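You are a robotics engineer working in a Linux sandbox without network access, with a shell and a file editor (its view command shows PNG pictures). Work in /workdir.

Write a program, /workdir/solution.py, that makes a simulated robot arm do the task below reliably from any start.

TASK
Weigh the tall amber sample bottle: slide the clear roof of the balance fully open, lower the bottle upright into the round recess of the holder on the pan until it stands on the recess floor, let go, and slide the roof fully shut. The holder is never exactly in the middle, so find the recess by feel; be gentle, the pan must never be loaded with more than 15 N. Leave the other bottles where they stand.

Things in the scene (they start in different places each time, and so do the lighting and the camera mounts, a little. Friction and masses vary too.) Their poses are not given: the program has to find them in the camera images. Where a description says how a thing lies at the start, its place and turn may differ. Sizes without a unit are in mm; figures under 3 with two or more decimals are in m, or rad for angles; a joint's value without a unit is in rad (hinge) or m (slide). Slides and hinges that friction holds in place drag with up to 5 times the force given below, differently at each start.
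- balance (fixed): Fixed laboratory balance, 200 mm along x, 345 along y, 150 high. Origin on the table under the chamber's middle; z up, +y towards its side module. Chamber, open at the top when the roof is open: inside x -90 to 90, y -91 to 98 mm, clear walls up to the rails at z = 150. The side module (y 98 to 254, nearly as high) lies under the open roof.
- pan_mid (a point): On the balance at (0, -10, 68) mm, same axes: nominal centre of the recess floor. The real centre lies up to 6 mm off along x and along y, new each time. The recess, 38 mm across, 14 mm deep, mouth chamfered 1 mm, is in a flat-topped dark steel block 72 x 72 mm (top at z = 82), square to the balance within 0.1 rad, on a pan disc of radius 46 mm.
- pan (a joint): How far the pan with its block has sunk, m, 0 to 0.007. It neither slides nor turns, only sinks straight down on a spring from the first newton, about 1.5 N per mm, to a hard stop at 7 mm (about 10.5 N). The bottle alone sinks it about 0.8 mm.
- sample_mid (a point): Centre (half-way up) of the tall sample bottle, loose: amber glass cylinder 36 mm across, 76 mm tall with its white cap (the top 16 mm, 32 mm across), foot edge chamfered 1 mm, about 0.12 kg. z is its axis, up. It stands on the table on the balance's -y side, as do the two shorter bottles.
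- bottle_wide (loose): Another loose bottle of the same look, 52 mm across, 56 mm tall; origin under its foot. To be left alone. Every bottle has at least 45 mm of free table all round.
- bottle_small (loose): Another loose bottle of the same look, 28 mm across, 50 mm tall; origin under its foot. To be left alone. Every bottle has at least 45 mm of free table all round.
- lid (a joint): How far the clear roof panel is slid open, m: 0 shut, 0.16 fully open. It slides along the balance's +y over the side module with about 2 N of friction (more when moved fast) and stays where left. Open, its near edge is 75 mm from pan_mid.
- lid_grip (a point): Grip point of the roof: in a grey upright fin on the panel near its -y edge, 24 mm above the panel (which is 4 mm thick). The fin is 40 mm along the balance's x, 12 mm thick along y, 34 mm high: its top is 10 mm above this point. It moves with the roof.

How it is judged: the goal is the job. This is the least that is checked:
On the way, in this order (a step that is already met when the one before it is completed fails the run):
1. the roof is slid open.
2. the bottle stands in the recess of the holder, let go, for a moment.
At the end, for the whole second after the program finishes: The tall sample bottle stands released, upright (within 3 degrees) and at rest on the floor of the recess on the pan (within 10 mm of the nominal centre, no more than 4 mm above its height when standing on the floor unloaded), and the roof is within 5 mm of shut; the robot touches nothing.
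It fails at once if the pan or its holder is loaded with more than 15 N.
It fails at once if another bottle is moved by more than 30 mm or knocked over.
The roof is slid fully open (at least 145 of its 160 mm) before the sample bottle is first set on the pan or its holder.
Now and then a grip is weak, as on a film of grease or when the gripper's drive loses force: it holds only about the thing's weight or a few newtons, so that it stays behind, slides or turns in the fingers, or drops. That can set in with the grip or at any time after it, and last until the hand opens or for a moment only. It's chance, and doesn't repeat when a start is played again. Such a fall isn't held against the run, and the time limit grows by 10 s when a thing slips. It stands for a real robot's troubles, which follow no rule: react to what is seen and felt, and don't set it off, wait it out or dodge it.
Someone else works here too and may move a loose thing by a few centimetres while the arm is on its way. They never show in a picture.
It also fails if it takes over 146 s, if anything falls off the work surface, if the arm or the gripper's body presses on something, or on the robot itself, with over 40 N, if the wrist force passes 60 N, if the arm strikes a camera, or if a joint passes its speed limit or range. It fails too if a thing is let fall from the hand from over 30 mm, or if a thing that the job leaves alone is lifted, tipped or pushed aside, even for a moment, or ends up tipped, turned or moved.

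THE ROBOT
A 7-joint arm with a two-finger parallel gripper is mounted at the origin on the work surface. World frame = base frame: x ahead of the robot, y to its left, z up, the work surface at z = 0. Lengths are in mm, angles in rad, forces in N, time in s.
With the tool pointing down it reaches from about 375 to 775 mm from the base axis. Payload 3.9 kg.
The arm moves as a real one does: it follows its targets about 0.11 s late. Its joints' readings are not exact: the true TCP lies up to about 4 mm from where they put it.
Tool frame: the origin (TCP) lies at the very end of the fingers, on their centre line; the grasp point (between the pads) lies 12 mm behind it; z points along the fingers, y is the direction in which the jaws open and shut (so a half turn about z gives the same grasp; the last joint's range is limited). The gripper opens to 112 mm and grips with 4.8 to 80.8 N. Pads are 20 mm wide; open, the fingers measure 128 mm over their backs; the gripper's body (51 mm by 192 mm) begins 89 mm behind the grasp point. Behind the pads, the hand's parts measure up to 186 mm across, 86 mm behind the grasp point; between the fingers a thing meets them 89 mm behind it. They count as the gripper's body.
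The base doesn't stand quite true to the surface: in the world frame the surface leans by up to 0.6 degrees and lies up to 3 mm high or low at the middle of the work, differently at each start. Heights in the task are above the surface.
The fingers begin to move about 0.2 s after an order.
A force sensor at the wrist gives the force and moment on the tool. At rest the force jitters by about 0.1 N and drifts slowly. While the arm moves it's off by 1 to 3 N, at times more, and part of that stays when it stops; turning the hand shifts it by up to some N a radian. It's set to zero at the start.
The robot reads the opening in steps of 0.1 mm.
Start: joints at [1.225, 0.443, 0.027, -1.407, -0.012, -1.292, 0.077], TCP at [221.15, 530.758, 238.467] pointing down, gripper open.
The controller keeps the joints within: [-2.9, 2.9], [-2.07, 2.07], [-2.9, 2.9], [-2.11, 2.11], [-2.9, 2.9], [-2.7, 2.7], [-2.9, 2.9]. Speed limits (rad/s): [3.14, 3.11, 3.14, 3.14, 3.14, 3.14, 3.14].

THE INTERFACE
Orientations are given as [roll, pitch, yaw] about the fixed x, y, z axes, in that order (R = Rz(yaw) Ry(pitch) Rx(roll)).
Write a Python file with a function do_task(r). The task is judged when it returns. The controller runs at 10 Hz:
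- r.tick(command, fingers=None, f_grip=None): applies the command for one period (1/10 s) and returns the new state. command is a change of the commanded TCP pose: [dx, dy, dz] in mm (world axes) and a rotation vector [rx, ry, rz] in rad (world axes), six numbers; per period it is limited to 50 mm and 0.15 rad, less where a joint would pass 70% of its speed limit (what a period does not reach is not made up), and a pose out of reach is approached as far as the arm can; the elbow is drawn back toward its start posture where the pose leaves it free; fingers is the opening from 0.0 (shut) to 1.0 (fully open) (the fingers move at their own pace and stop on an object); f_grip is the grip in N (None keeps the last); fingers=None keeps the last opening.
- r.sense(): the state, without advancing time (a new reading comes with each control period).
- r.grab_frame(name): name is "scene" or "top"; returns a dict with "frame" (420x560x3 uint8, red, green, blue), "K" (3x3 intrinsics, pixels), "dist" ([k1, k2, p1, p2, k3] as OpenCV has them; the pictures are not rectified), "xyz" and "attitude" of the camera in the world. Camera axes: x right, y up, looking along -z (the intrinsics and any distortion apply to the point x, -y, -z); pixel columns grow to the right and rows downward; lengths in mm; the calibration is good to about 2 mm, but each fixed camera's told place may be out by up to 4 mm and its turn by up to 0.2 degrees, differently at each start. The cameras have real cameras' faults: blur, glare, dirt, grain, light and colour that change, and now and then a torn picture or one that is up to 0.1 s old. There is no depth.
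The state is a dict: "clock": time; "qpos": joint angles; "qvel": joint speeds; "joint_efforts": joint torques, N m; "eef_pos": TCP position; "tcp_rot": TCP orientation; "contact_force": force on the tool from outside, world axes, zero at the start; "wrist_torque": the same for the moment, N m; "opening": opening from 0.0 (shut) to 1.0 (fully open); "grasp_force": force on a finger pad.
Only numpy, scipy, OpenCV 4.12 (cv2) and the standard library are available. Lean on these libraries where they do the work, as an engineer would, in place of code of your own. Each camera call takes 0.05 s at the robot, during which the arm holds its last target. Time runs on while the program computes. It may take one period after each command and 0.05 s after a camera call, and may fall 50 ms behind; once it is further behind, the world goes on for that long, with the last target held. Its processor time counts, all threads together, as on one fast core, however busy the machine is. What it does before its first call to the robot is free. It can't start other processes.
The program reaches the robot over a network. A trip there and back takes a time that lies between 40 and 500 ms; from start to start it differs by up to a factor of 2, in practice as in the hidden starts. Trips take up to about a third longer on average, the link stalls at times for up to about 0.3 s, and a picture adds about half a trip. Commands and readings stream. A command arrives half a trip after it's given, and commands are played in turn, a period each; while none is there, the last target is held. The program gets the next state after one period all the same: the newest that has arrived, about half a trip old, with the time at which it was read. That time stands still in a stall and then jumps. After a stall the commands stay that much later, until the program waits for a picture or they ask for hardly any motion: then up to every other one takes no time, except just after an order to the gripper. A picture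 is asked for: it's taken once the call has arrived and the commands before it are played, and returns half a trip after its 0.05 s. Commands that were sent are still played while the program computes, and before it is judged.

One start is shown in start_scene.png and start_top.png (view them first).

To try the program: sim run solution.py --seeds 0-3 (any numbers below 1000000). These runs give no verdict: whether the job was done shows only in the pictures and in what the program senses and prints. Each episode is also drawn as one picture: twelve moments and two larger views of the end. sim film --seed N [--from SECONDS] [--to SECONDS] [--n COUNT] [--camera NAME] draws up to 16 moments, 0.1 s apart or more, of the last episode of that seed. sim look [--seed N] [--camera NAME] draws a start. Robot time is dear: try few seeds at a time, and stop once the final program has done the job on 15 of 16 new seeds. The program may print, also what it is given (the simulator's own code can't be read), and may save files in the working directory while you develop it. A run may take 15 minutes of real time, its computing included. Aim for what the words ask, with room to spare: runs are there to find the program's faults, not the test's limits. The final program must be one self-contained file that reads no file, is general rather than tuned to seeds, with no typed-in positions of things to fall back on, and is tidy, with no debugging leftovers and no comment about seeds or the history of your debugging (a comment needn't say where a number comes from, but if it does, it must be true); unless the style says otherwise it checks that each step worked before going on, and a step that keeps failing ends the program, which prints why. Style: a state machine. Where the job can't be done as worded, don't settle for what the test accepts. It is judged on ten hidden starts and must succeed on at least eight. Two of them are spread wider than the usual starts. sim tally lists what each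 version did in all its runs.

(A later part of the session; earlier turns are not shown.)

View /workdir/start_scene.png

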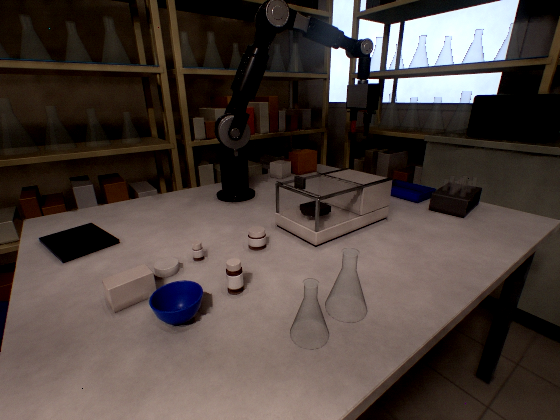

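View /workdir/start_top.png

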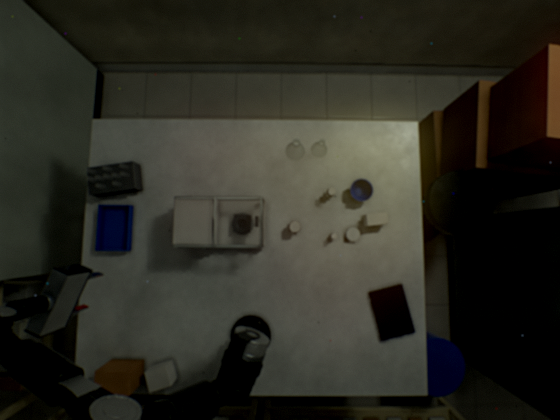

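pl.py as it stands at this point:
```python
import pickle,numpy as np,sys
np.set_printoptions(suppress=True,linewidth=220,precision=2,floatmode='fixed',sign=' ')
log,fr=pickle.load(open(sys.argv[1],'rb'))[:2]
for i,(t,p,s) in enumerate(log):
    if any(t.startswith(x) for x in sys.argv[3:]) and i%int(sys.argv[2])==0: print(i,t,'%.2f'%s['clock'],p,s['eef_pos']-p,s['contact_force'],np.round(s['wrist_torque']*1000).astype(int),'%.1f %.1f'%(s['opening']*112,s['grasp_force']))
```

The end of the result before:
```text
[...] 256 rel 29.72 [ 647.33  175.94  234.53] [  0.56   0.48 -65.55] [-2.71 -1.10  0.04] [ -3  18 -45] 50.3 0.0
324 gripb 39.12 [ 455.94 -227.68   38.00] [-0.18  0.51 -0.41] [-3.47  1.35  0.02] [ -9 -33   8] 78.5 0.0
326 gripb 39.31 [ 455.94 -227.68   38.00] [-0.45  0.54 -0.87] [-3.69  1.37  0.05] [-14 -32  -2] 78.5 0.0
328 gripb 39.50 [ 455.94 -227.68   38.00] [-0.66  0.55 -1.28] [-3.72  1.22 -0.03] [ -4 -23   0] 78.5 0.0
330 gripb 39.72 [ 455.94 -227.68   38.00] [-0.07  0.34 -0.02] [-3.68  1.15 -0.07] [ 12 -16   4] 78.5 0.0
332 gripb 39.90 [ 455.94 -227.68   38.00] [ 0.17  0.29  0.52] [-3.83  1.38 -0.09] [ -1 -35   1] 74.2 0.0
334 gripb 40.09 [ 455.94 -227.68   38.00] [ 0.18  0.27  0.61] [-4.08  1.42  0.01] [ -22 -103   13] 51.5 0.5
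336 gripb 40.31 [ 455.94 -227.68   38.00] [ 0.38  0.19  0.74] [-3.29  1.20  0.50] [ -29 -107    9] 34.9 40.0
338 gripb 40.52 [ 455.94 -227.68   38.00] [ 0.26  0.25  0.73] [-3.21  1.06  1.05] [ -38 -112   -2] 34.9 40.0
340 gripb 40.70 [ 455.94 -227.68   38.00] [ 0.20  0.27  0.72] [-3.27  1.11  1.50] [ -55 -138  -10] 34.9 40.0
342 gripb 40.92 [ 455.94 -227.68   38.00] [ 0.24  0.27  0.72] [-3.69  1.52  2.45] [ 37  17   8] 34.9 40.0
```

```bash
cd /workdir; python3 pl.py data/e1.pkl 2 lift tap;  python3 pl.py data/e1.pkl 5 carry
```

View /workdir/pics/film_9_2.png

```text
344 lift 42.05 [ 455.94 -227.68   41.22] [ 0.21  0.28 -2.51] [-4.21  1.57  4.88] [ 65  99   2] 34.9 40.0
346 lift 42.25 [ 455.94 -227.68   56.78] [  0.18   0.23 -18.08] [-4.19  1.65  4.83] [ 59 114 -16] 34.9 40.0
348 lift 42.45 [ 455.94 -227.68   60.00] [  0.18   0.25 -21.31] [-4.22  1.68  5.04] [  74  109    2] 34.9 40.0
350 lift 42.65 [ 455.94 -227.68   60.00] [ -1.38   0.72 -16.51] [-3.55  0.21 -2.39] [ -7 -31   7] 34.9 40.0
352 lift 42.84 [ 455.94 -227.68   60.00] [-0.67  0.48 -2.13] [-3.40  1.34 -0.86] [ 10 -46   2] 34.9 40.0
354 lift 43.02 [ 455.94 -227.68   60.00] [ 0.10  0.55  0.88] [-3.63  1.04 -1.62] [ 21 -23   0] 34.9 40.0
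356 lift 43.25 [ 455.94 -227.68   60.00] [ 0.24  0.38  0.89] [-3.91  1.14 -1.58] [ -3 -27   0] 34.9 40.0
358 lift 43.44 [ 455.94 -227.68   60.00] [ 0.27  0.20  0.84] [-3.70  1.42 -1.74] [  9 -12   0] 34.9 40.0
360 lift 44.42 [ 455.94 -227.68   63.24] [ 0.61  0.12 -2.58] [-3.68  1.29 -1.73] [ 17 -27 -12] 34.9 40.0
362 lift 44.62 [ 455.94 -227.68   87.82] [  0.60   0.10 -27.17] [-3.68  1.26 -1.57] [  1 -45   0] 34.9 40.0
364 lift 44.82 [ 455.94 -227.68  130.41] [  0.59   0.14 -69.76] [-3.79  1.22 -1.65] [  7 -24  -8] 34.9 40.0
366 lift 45.00 [ 455.94 -227.68  179.59] [  -1.95    1.06 -114.58] [-4.31  0.79 -3.26] [21 25 -2] 34.9 40.0
368 lift 45.17 [ 455.94 -227.68  222.18] [  -1.35    0.87 -135.27] [-3.68  1.37 -2.14] [ -4 -48  -7] 34.9 40.0
370 lift 45.42 [ 455.94 -227.68  246.76] [  -1.21    0.67 -114.09] [-4.68  1.64 -1.88] [ 16 -33 -13] 34.9 40.0
416 tap0 51.54 [ 633.97   71.87  135.00] [-6.53  0.30  0.62] [-3.62  1.50 -1.45] [-19 -14  -9] 34.9 40.0
418 tap0 51.72 [ 636.22   71.87  135.00] [-8.80  0.31  0.59] [-3.66  1.44 -1.50] [ -1 -28 -12] 34.9 40.0
420 tap0 51.94 [ 636.22   71.87  135.00] [-7.09  0.57  1.02] [-3.82  1.46 -1.21] [  4  -5 -14] 34.9 40.0
422 tap0 52.10 [ 636.22   71.87  135.00] [-1.40  1.46  1.01] [-2.82  1.32 -1.23] [ 16 -50  -4] 34.9 40.0
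424 tap0 52.33 [ 636.22   71.87  135.00] [ 0.14  1.58  0.18] [-3.76  1.37 -1.61] [ -1 -21   1] 34.9 40.0
426 tap0 52.54 [ 636.22   71.87  135.00] [-0.03  1.55  0.26] [-3.56  1.40 -1.60] [-16 -24   9] 34.9 40.0
428 tap0 52.72 [ 636.22   71.87  135.00] [-0.01  1.52  0.35] [-3.69  1.39 -1.57] [  3 -23  -7] 34.9 40.0
430 tap0 52.94 [ 636.22   71.87  134.70] [ 0.19  0.85  0.77] [-3.56  1.29 -1.60] [ -9 -23   7] 34.9 40.0
432 tap0 53.13 [ 636.22   71.87  134.10] [ 0.28  0.88  1.44] [-3.57  1.41 -1.44] [ 11 -12  -5] 34.9 40.0
434 tap0 53.34 [ 636.22   71.87  133.50] [ 0.36  0.87  2.12] [-3.81  1.38 -1.62] [ -5 -21 -14] 34.9 40.0
436 tap0 53.53 [ 636.22   71.87  132.90] [ 0.42 -0.51  2.89] [-3.65  1.31 -2.00] [-11 -18  -2] 34.9 40.0
438 tap0 53.74 [ 636.22   71.87  132.30] [ 0.42 -1.52  3.53] [-3.28  1.54 -1.25] [  0 -39 -17] 34.9 40.0
440 tap0 53.94 [ 636.22   71.87  131.70] [ 0.17 -2.12  2.98] [-3.78  1.44 -1.73] [ -2 -26  -6] 34.9 40.0
442 tap0 54.13 [ 636.22   71.87  131.10] [ 0.80 -1.20  3.06] [-3.64  1.27 -1.45] [ -6 -32 -11] 34.9 40.0
444 tap0 54.33 [ 636.22   71.87  130.50] [ 1.25  0.12  3.27] [-3.76  1.19 -1.61] [ -8 -20   1] 34.9 40.0
446 tap0 54.54 [ 636.22   71.87  129.90] [ 0.80  0.29  2.89] [-3.94  1.37 -1.50] [-2 -9 -6] 34.9 40.0
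448 tap0 54.74 [ 636.22   71.87  129.30] [ 0.43  0.30  2.61] [-3.67  1.45 -1.60] [ -9 -10 -10] 34.9 40.0
450 tap0 54.94 [ 636.22   71.87  128.70] [ 0.26  0.26  2.45] [-3.68  1.15 -1.52] [ -5 -28  -5] 34.9 40.0
452 tap0 55.14 [ 636.22   71.87  128.10] [ 0.23  0.28  2.43] [-3.91  1.11 -1.35] [-11 -22  -6] 34.9 40.0
454 tap0 55.34 [ 636.22   71.87  127.50] [ 0.21  0.31  2.40] [-3.79  1.19 -1.31] [ -7 -24 -12] 34.9 40.0
456 tap0 55.54 [ 636.22   71.87  126.90] [ 0.20  0.25  2.43] [-3.74  1.29 -1.46] [ 11 -22 -13] 34.9 40.0
458 tap0 55.73 [ 636.22   71.87  126.30] [ 0.24  0.29  2.48] [-3.80  1.40 -1.43] [  9 -31 -14] 34.9 40.0
460 tap0 55.94 [ 636.22   71.87  125.70] [ 0.22  0.30  2.40] [-3.77  1.45 -1.34] [  3 -20 -10] 34.9 40.0
462 tap0 56.14 [ 636.22   71.87  125.10] [ 0.20  0.25  2.44] [-3.69  1.29 -1.33] [ -4 -18 -17] 34.9 40.0
464 tap0 56.33 [ 636.22   71.87  124.50] [ 0.21  0.24  2.46] [-3.70  1.26 -1.59] [-12 -20  -8] 34.9 40.0
466 tap0 56.53 [ 636.22   71.87  123.90] [ 0.23  0.29  2.44] [-3.56  1.48 -1.50] [ -8 -29  -5] 34.9 40.0
468 tap0 56.70 [ 636.22   71.87  123.30] [ 0.24  0.30  2.54] [-3.70  1.53 -1.42] [ -6 -19  -6] 34.9 40.0
470 tap0 56.90 [ 636.22   71.87  122.70] [ 0.23  0.25  2.55] [-3.56  1.50 -1.84] [  6 -15  10] 34.9 40.0
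472 tap0 57.13 [ 636.22   71.87  122.10] [ 0.18  0.31  2.43] [-3.64  1.26 -1.60] [  1 -17 -12] 34.9 40.0
474 tap0 57.33 [ 636.22   71.87  121.50] [ 0.22  0.25  2.48] [-3.54  1.16 -1.55] [  9 -25 -19] 34.9 40.0
476 tap0 57.52 [ 636.22   71.87  120.90] [ 0.20  0.30  2.44] [-3.71  1.42 -1.46] [  9 -17  -5] 34.9 40.0
478 tap0 57.73 [ 636.22   71.87  120.30] [ 0.20  0.29  2.47] [-3.75  1.54 -1.26] [-3 -9 -5] 34.9 40.0
480 tap0 57.93 [ 636.22   71.87  119.70] [ 0.26  0.27  2.55] [-3.72  1.37 -0.45] [ 15  -2 -10] 34.9 40.0
482 tap0 58.12 [ 636.22   71.87  119.10] [ 0.29  0.30  2.61] [-3.91  1.74  0.18] [33 29 -5] 34.9 40.0
484 tap0 58.32 [ 636.22   71.87  118.50] [ 0.30  0.28  2.64] [-4.03  1.64  1.05] [ 27  21 -10] 34.9 40.0
486 tap0 58.54 [ 636.22   71.87  118.50] [ 0.31  0.32  2.00] [-3.92  1.84  2.17] [ 63  33 -18] 34.9 40.0
488 tap0 58.74 [ 636.22   71.87  118.50] [ 0.36  0.36  1.44] [-4.14  1.94  2.80] [ 79  40 -11] 34.9 40.0
490 tap0 58.94 [ 636.22   71.87  118.50] [ 0.34  0.32  0.86] [-4.06  2.02  3.59] [ 76  26   4] 34.9 40.0
492 tap0 59.14 [ 636.22   71.87  118.50] [ 0.35  0.32  0.77] [-3.93  2.03  3.78] [103  25  -3] 34.9 40.0
494 tap0 59.34 [ 636.22   71.87  118.50] [ 0.32  0.31  0.73] [-3.88  2.25  3.83] [114  -2  10] 34.9 40.0
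496 tap0 59.52 [ 636.22   71.87  118.50] [ 0.31  0.33  0.71] [-3.79  2.15  4.01] [115 -65  -4] 34.9 40.0
498 tap0 59.74 [ 636.22   71.87  118.50] [ 0.30  0.30  0.69] [-3.58  2.16  3.85] [ 139 -109   -5] 34.9 40.0
500 tap0 60.69 [ 636.22   71.87  124.50] [ 0.32  0.29 -5.33] [-3.15  2.25  3.96] [ 142 -173    3] 34.9 40.0
502 tap1 60.89 [ 629.47   78.62  124.50] [ 7.06 -6.46 -5.33] [-3.15  2.31  4.05] [ 132 -182    9] 34.9 40.0
504 tap1 61.10 [ 627.22   80.87  124.50] [ 9.32 -8.71 -5.33] [-3.20  2.19  3.97] [ 143 -174   -6] 34.9 40.0
506 tap1 61.31 [ 627.22   80.87  124.50] [ 6.41 -8.71 -5.07] [-3.22  0.49  2.73] [-236 -148  -25] 34.9 40.0
508 tap1 61.51 [ 627.22   80.87  124.50] [ 0.79 -1.81 -1.43] [-3.73  1.13 -1.73] [23 12 -2] 34.9 40.0
510 tap1 61.71 [ 627.22   80.87  124.50] [-0.43  0.76  0.24] [-3.63  1.28 -1.52] [-11 -27  -5] 34.9 40.0
512 tap1 61.91 [ 627.22   80.87  124.50] [-0.08  0.60  0.42] [-3.72  1.35 -1.54] [  9 -29  -5] 34.9 40.0
514 tap1 62.11 [ 627.22   80.87  124.50] [ 0.09  0.56  0.57] [-3.63  1.29 -1.68] [ -1 -30  -1] 34.9 40.0
516 tap1 62.31 [ 627.22   80.87  124.20] [ 0.15  0.43  0.93] [-3.68  1.41 -1.59] [  4 -20  -3] 34.9 40.0
518 tap1 62.50 [ 627.22   80.87  123.60] [ 0.18  0.39  1.56] [-3.66  1.37 -1.70] [ -9 -29  -2] 34.9 40.0
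520 tap1 62.69 [ 627.22   80.87  123.00] [ 0.21  0.31  2.18] [-3.72  1.31 -1.60] [ -7 -29  -7] 34.9 40.0
522 tap1 62.91 [ 627.22   80.87  122.40] [ 0.43  0.33  2.76] [-3.52  1.29 -1.49] [-10 -38   6] 34.9 40.0
524 tap1 63.07 [ 627.22   80.87  121.80] [ 0.26  0.38  3.06] [-3.48  1.52 -1.59] [-4 -2 -9] 34.9 40.0
526 tap1 63.31 [ 627.22   80.87  121.20] [ 0.39  0.29  3.38] [-3.57  1.43 -1.71] [ 13 -14  -8] 34.9 40.0
528 tap1 63.49 [ 627.22   80.87  120.60] [ 0.54  0.20  3.85] [-3.56  1.44 -1.49] [ 7 -8 -7] 34.9 40.0
530 tap1 63.68 [ 627.22   80.87  120.00] [ 0.59  0.25  4.18] [-3.39  1.28 -1.48] [ -5 -12   7] 34.9 40.0
532 tap1 63.90 [ 627.22   80.87  119.40] [ 0.76  0.11  4.59] [-3.65  1.50 -1.17] [  9 -10  -6] 34.9 40.0
534 tap1 64.09 [ 627.22   80.87  118.80] [ 0.52  0.02  3.31] [-3.64  1.21 -0.35] [ -2 -61  -3] 34.9 40.0
536 tap1 64.30 [ 627.22   80.87  118.20] [ 0.54 -0.11  2.91] [-3.38  1.54  1.05] [ 28 -55  -9] 34.9 40.0
538 tap1 64.50 [ 627.22   80.87  118.20] [ 0.53  0.02  2.17] [-3.14  0.69  2.18] [-122 -143  -11] 34.9 40.0
540 tap1 64.69 [ 627.22   80.87  118.20] [ 0.43  0.23  1.53] [-3.23  0.70  3.06] [-167 -149  -14] 34.9 40.0
542 tap1 64.91 [ 627.22   80.87  118.20] [ 0.41  0.22  0.92] [-3.16  0.37  4.05] [-183 -188   -7] 34.9 40.0
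544 tap1 65.10 [ 627.22   80.87  118.20] [ 0.40  0.18  0.81] [-2.95  0.49  4.17] [-206 -231  -23] 34.9 40.0
546 tap1 65.27 [ 627.22   80.87  118.20] [ 0.41  0.22  0.78] [-2.94  0.49  4.15] [-169 -289  -20] 34.9 40.0
548 tap1 65.51 [ 627.22   80.87  118.20] [ 0.39  0.17  0.72] [-3.04  0.56  4.28] [-170 -267  -13] 34.9 40.0
550 tap1 65.71 [ 627.22   80.87  118.20] [ 0.40  0.20  0.74] [-2.89  0.59  4.27] [-170 -291  -17] 34.9 40.0
552 tap1 66.68 [ 627.22   80.87  124.20] [ 0.22  0.54 -5.36] [-3.40  0.40  4.22] [-206 -166  -19] 34.9 40.0
554 tap2 66.88 [ 620.47   74.12  124.20] [ 6.95  7.29 -5.37] [-3.30  0.35  4.25] [-218 -171  -13] 34.9 40.0
556 tap2 67.08 [ 618.22   71.87  124.20] [ 9.24  9.55 -5.33] [-3.27  0.27  4.31] [-216 -155  -15] 34.9 40.0
558 tap2 67.28 [ 618.22   71.87  124.20] [ 6.51  9.03 -5.14] [-2.71  1.24  3.00] [  41 -258  -20] 34.9 40.0
560 tap2 67.48 [ 618.22   71.87  124.20] [-0.16  6.04 -1.95] [-4.63  1.97 -1.25] [ 21 -16  -2] 34.9 40.0
562 tap2 67.67 [ 618.22   71.87  124.20] [-0.82  1.83  0.04] [-3.58  1.24 -1.55] [  3 -28  -3] 34.9 40.0
564 tap2 67.88 [ 618.22   71.87  124.20] [-0.18  0.69  0.26] [-3.48  1.62 -1.59] [ -3 -31  -1] 34.9 40.0
566 tap2 68.07 [ 618.22   71.87  124.20] [ 0.08  0.34  0.51] [-3.82  1.40 -1.54] [  5 -23  -5] 34.9 40.0
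568 tap2 68.28 [ 618.22   71.87  123.90] [ 0.15  0.27  0.93] [-3.56  1.42 -1.56] [ -5 -27  -9] 34.9 40.0
570 tap2 68.49 [ 618.22   71.87  123.30] [ 0.18  0.35  1.54] [-3.62  1.49 -1.52] [-10 -36  -2] 34.9 40.0
572 tap2 68.66 [ 618.22   71.87  122.70] [ 0.18  0.31  2.14] [-3.57  1.48 -1.60] [  2 -41 -16] 34.9 40.0
574 tap2 68.88 [ 618.22   71.87  122.10] [ 0.42  0.36  2.72] [-3.46  1.53 -1.57] [-10 -27  -2] 34.9 40.0
576 tap2 69.07 [ 618.22   71.87  121.50] [ 0.28  0.17  3.01] [-3.48  1.41 -1.64] [-14 -14   4] 34.9 40.0
578 tap2 69.29 [ 618.22   71.87  120.90] [ 0.44 -0.20  3.40] [-3.49  1.48 -1.58] [  6 -20   4] 34.9 40.0
580 tap2 69.47 [ 618.22   71.87  120.30] [ 0.57 -0.18  3.82] [-3.59  1.37 -1.56] [ -5 -22  14] 34.9 40.0
582 tap2 69.67 [ 618.22   71.87  119.70] [ 0.61  0.11  4.18] [-3.80  1.36 -1.53] [ 12 -24   4] 34.9 40.0
584 tap2 69.88 [ 618.22   71.87  119.10] [ 0.72  0.16  4.53] [-3.75  1.36 -1.40] [  1 -15   0] 34.9 40.0
586 tap2 70.07 [ 618.22   71.87  118.50] [ 0.57  0.18  3.43] [-3.63  1.30 -0.09] [ 25 -56   8] 34.9 40.0
588 tap2 70.27 [ 618.22   71.87  118.20] [ 0.60  0.19  2.68] [-3.43  1.91  1.57] [ 66 -90   4] 34.9 40.0
590 tap2 70.49 [ 618.22   71.87  118.20] [ 0.57  0.18  1.83] [-3.13  1.90  2.71] [  84 -138   -2] 34.9 40.0
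592 tap2 70.69 [ 618.22   71.87  118.20] [ 0.52  0.19  1.18] [-3.07  1.65  3.93] [  55 -170   -1] 34.9 40.0
594 tap2 70.88 [ 618.22   71.87  118.20] [ 0.37 -0.28  0.77] [-3.35  1.89  4.53] [149 -74   7] 34.9 40.0
596 tap2 71.09 [ 618.22   71.87  118.20] [ 0.35 -0.33  0.73] [-3.07  2.21  4.56] [ 161 -140    0] 34.9 40.0
598 tap2 71.28 [ 618.22   71.87  118.20] [ 0.34 -0.31  0.73] [-2.84  2.07  4.63] [ 148 -150   -9] 34.9 40.0
600 tap2 71.49 [ 618.22   71.87  118.20] [ 0.34 -0.29  0.66] [-3.12  2.05  4.70] [ 129 -134  -11] 34.9 40.0
602 tap2 72.44 [ 618.22   71.87  121.20] [ 0.22  0.22 -2.34] [-3.51  0.51  4.80] [-243   29    1] 34.9 40.0
604 tap3 72.65 [ 620.47   69.62  124.20] [-2.02  2.47 -5.32] [-3.46  0.61  4.74] [-233   21    1] 34.9 40.0
606 tap3 72.85 [ 627.22   62.87  124.20] [-8.79  9.24 -5.35] [-3.47  0.53  4.69] [-247   29    0] 34.9 40.0
608 tap3 73.03 [ 627.22   62.87  124.20] [-9.23  9.18 -5.31] [-2.42  1.70  4.55] [  15 -289    0] 34.9 40.0
610 tap3 73.25 [ 627.22   62.87  124.20] [-8.10  8.43 -1.27] [-4.45  1.97 -1.42] [ 79  13   0] 34.9 40.0
612 tap3 73.44 [ 627.22   62.87  124.20] [-0.49  0.44  1.66] [-3.18  0.56 -1.29] [-86 -65   5] 34.9 40.0
614 tap3 73.63 [ 627.22   62.87  124.20] [-0.14  0.40  0.82] [-3.80  1.47 -1.54] [  2 -32   1] 34.9 40.0
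616 tap3 73.84 [ 627.22   62.87  124.20] [ 0.11  0.29  0.76] [-3.84  1.38 -1.47] [ -2 -23  -5] 34.9 40.0
618 tap3 74.05 [ 627.22   62.87  124.20] [ 0.12  0.21  0.64] [-3.78  1.50 -1.37] [ -3 -12   2] 34.9 40.0
620 tap3 74.26 [ 627.22   62.87  123.60] [ 0.19  0.26  1.26] [-3.72  1.54 -1.46] [  0 -28  -6] 34.9 40.0
622 tap3 74.45 [ 627.22   62.87  123.00] [ 0.21  0.26  1.83] [-3.76  1.48 -1.35] [ 12 -18  15] 34.9 40.0
624 tap3 74.65 [ 627.22   62.87  122.40] [ 0.20  0.25  2.44] [-3.76  1.59 -1.40] [ 13 -24  -7] 34.9 40.0
626 tap3 74.84 [ 627.22   62.87  121.80] [ 0.23  0.26  3.03] [-3.78  1.52 -1.38] [ -9 -32  -4] 34.9 40.0
628 tap3 75.04 [ 627.22   62.87  121.20] [-0.00  0.23  2.72] [-3.83  1.39 -1.35] [ -1 -25   0] 34.9 40.0
630 tap3 75.24 [ 627.22   62.87  120.60] [ 0.41  0.31  3.05] [-3.46  1.43 -1.12] [  5 -40  -8] 34.9 40.0
632 tap3 75.45 [ 627.22   62.87  120.00] [ 1.31  0.50  3.35] [-3.93  1.36 -1.47] [ 10 -18  -6] 34.9 40.0
634 tap3 75.62 [ 627.22   62.87  119.40] [ 0.74  0.36  2.99] [-4.06  1.46 -0.65] [ -4 -47  -9] 34.9 40.0
636 tap3 75.86 [ 627.22   62.87  118.80] [ 0.52  0.22  2.74] [-3.58  1.56  0.49] [ 47 -21  -2] 34.9 40.0
638 tap3 76.06 [ 627.22   62.87  118.50] [ 0.52  0.21  2.42] [-3.40  1.59  1.57] [ 75 -89   1] 34.9 40.0
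640 tap3 76.25 [ 627.22   62.87  118.50] [ 0.47  0.22  1.80] [-3.10  1.67  2.64] [  57 -127   -5] 34.9 40.0
642 tap3 76.46 [ 627.22   62.87  118.50] [ 0.52  0.21  1.18] [-3.02  1.67  3.36] [  84 -158    0] 34.9 40.0
644 tap3 76.65 [ 627.22   62.87  118.50] [ 0.45  0.19  0.87] [-3.14  1.67  3.83] [  49 -150   -5] 34.9 40.0
646 tap3 76.86 [ 627.22   62.87  118.50] [ 0.34  0.17  0.77] [-3.01  1.62  3.84] [  26 -170    1] 34.9 40.0
648 tap3 77.06 [ 627.22   62.87  118.50] [ 0.35  0.25  0.73] [-2.79  1.55  3.92] [  26 -214   18] 34.9 40.0
650 tap3 77.24 [ 627.22   62.87  118.50] [ 0.29  0.17  0.68] [-2.79  1.61  3.97] [  10 -233    5] 34.9 40.0
652 tap3 78.23 [ 627.22   62.87  121.50] [ 0.34  0.19 -2.37] [-3.48  1.58  4.04] [  5 -50  -4] 34.9 40.0
375 carry 45.91 [ 469.53 -203.90  250.00] [-14.06 -23.30 -12.58] [-4.52  0.58 -1.20] [ -5 -39  -6] 34.9 40.0
380 carry 46.42 [ 517.45 -120.10  250.00] [-54.21 -95.07   1.16] [-4.67  0.41 -1.42] [-60   3   6] 34.9 40.0
385 carry 46.91 [577.16 -15.69 250.00] [ -70.59 -124.13    4.48] [-3.97  0.51 -1.45] [-10  11   8] 34.9 40.0
390 carry 47.41 [ 619.48   58.33  250.00] [-53.40 -93.69   4.80] [-3.94 -0.44 -1.60] [ 0 -4  6] 34.9 40.0
395 carry 47.92 [ 627.22   71.87  236.55] [-12.87 -22.29  17.17] [-3.48  1.98 -1.47] [ 43 -40  -6] 34.9 40.0
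400 carry 48.42 [ 627.22   71.87  148.45] [  1.01   1.81  99.34] [-3.10  1.37  0.05] [ -2 -63  -1] 34.9 40.0
405 carry 48.90 [ 627.22   71.87  135.00] [  1.18   0.46  32.54] [-3.39  1.86 -2.45] [ 11 -19 -14] 34.9 40.0
410 carry 49.42 [ 627.22   71.87  135.00] [ 0.49  0.30  0.92] [-3.62  1.43 -1.60] [-15 -21   3] 34.9 40.0
```

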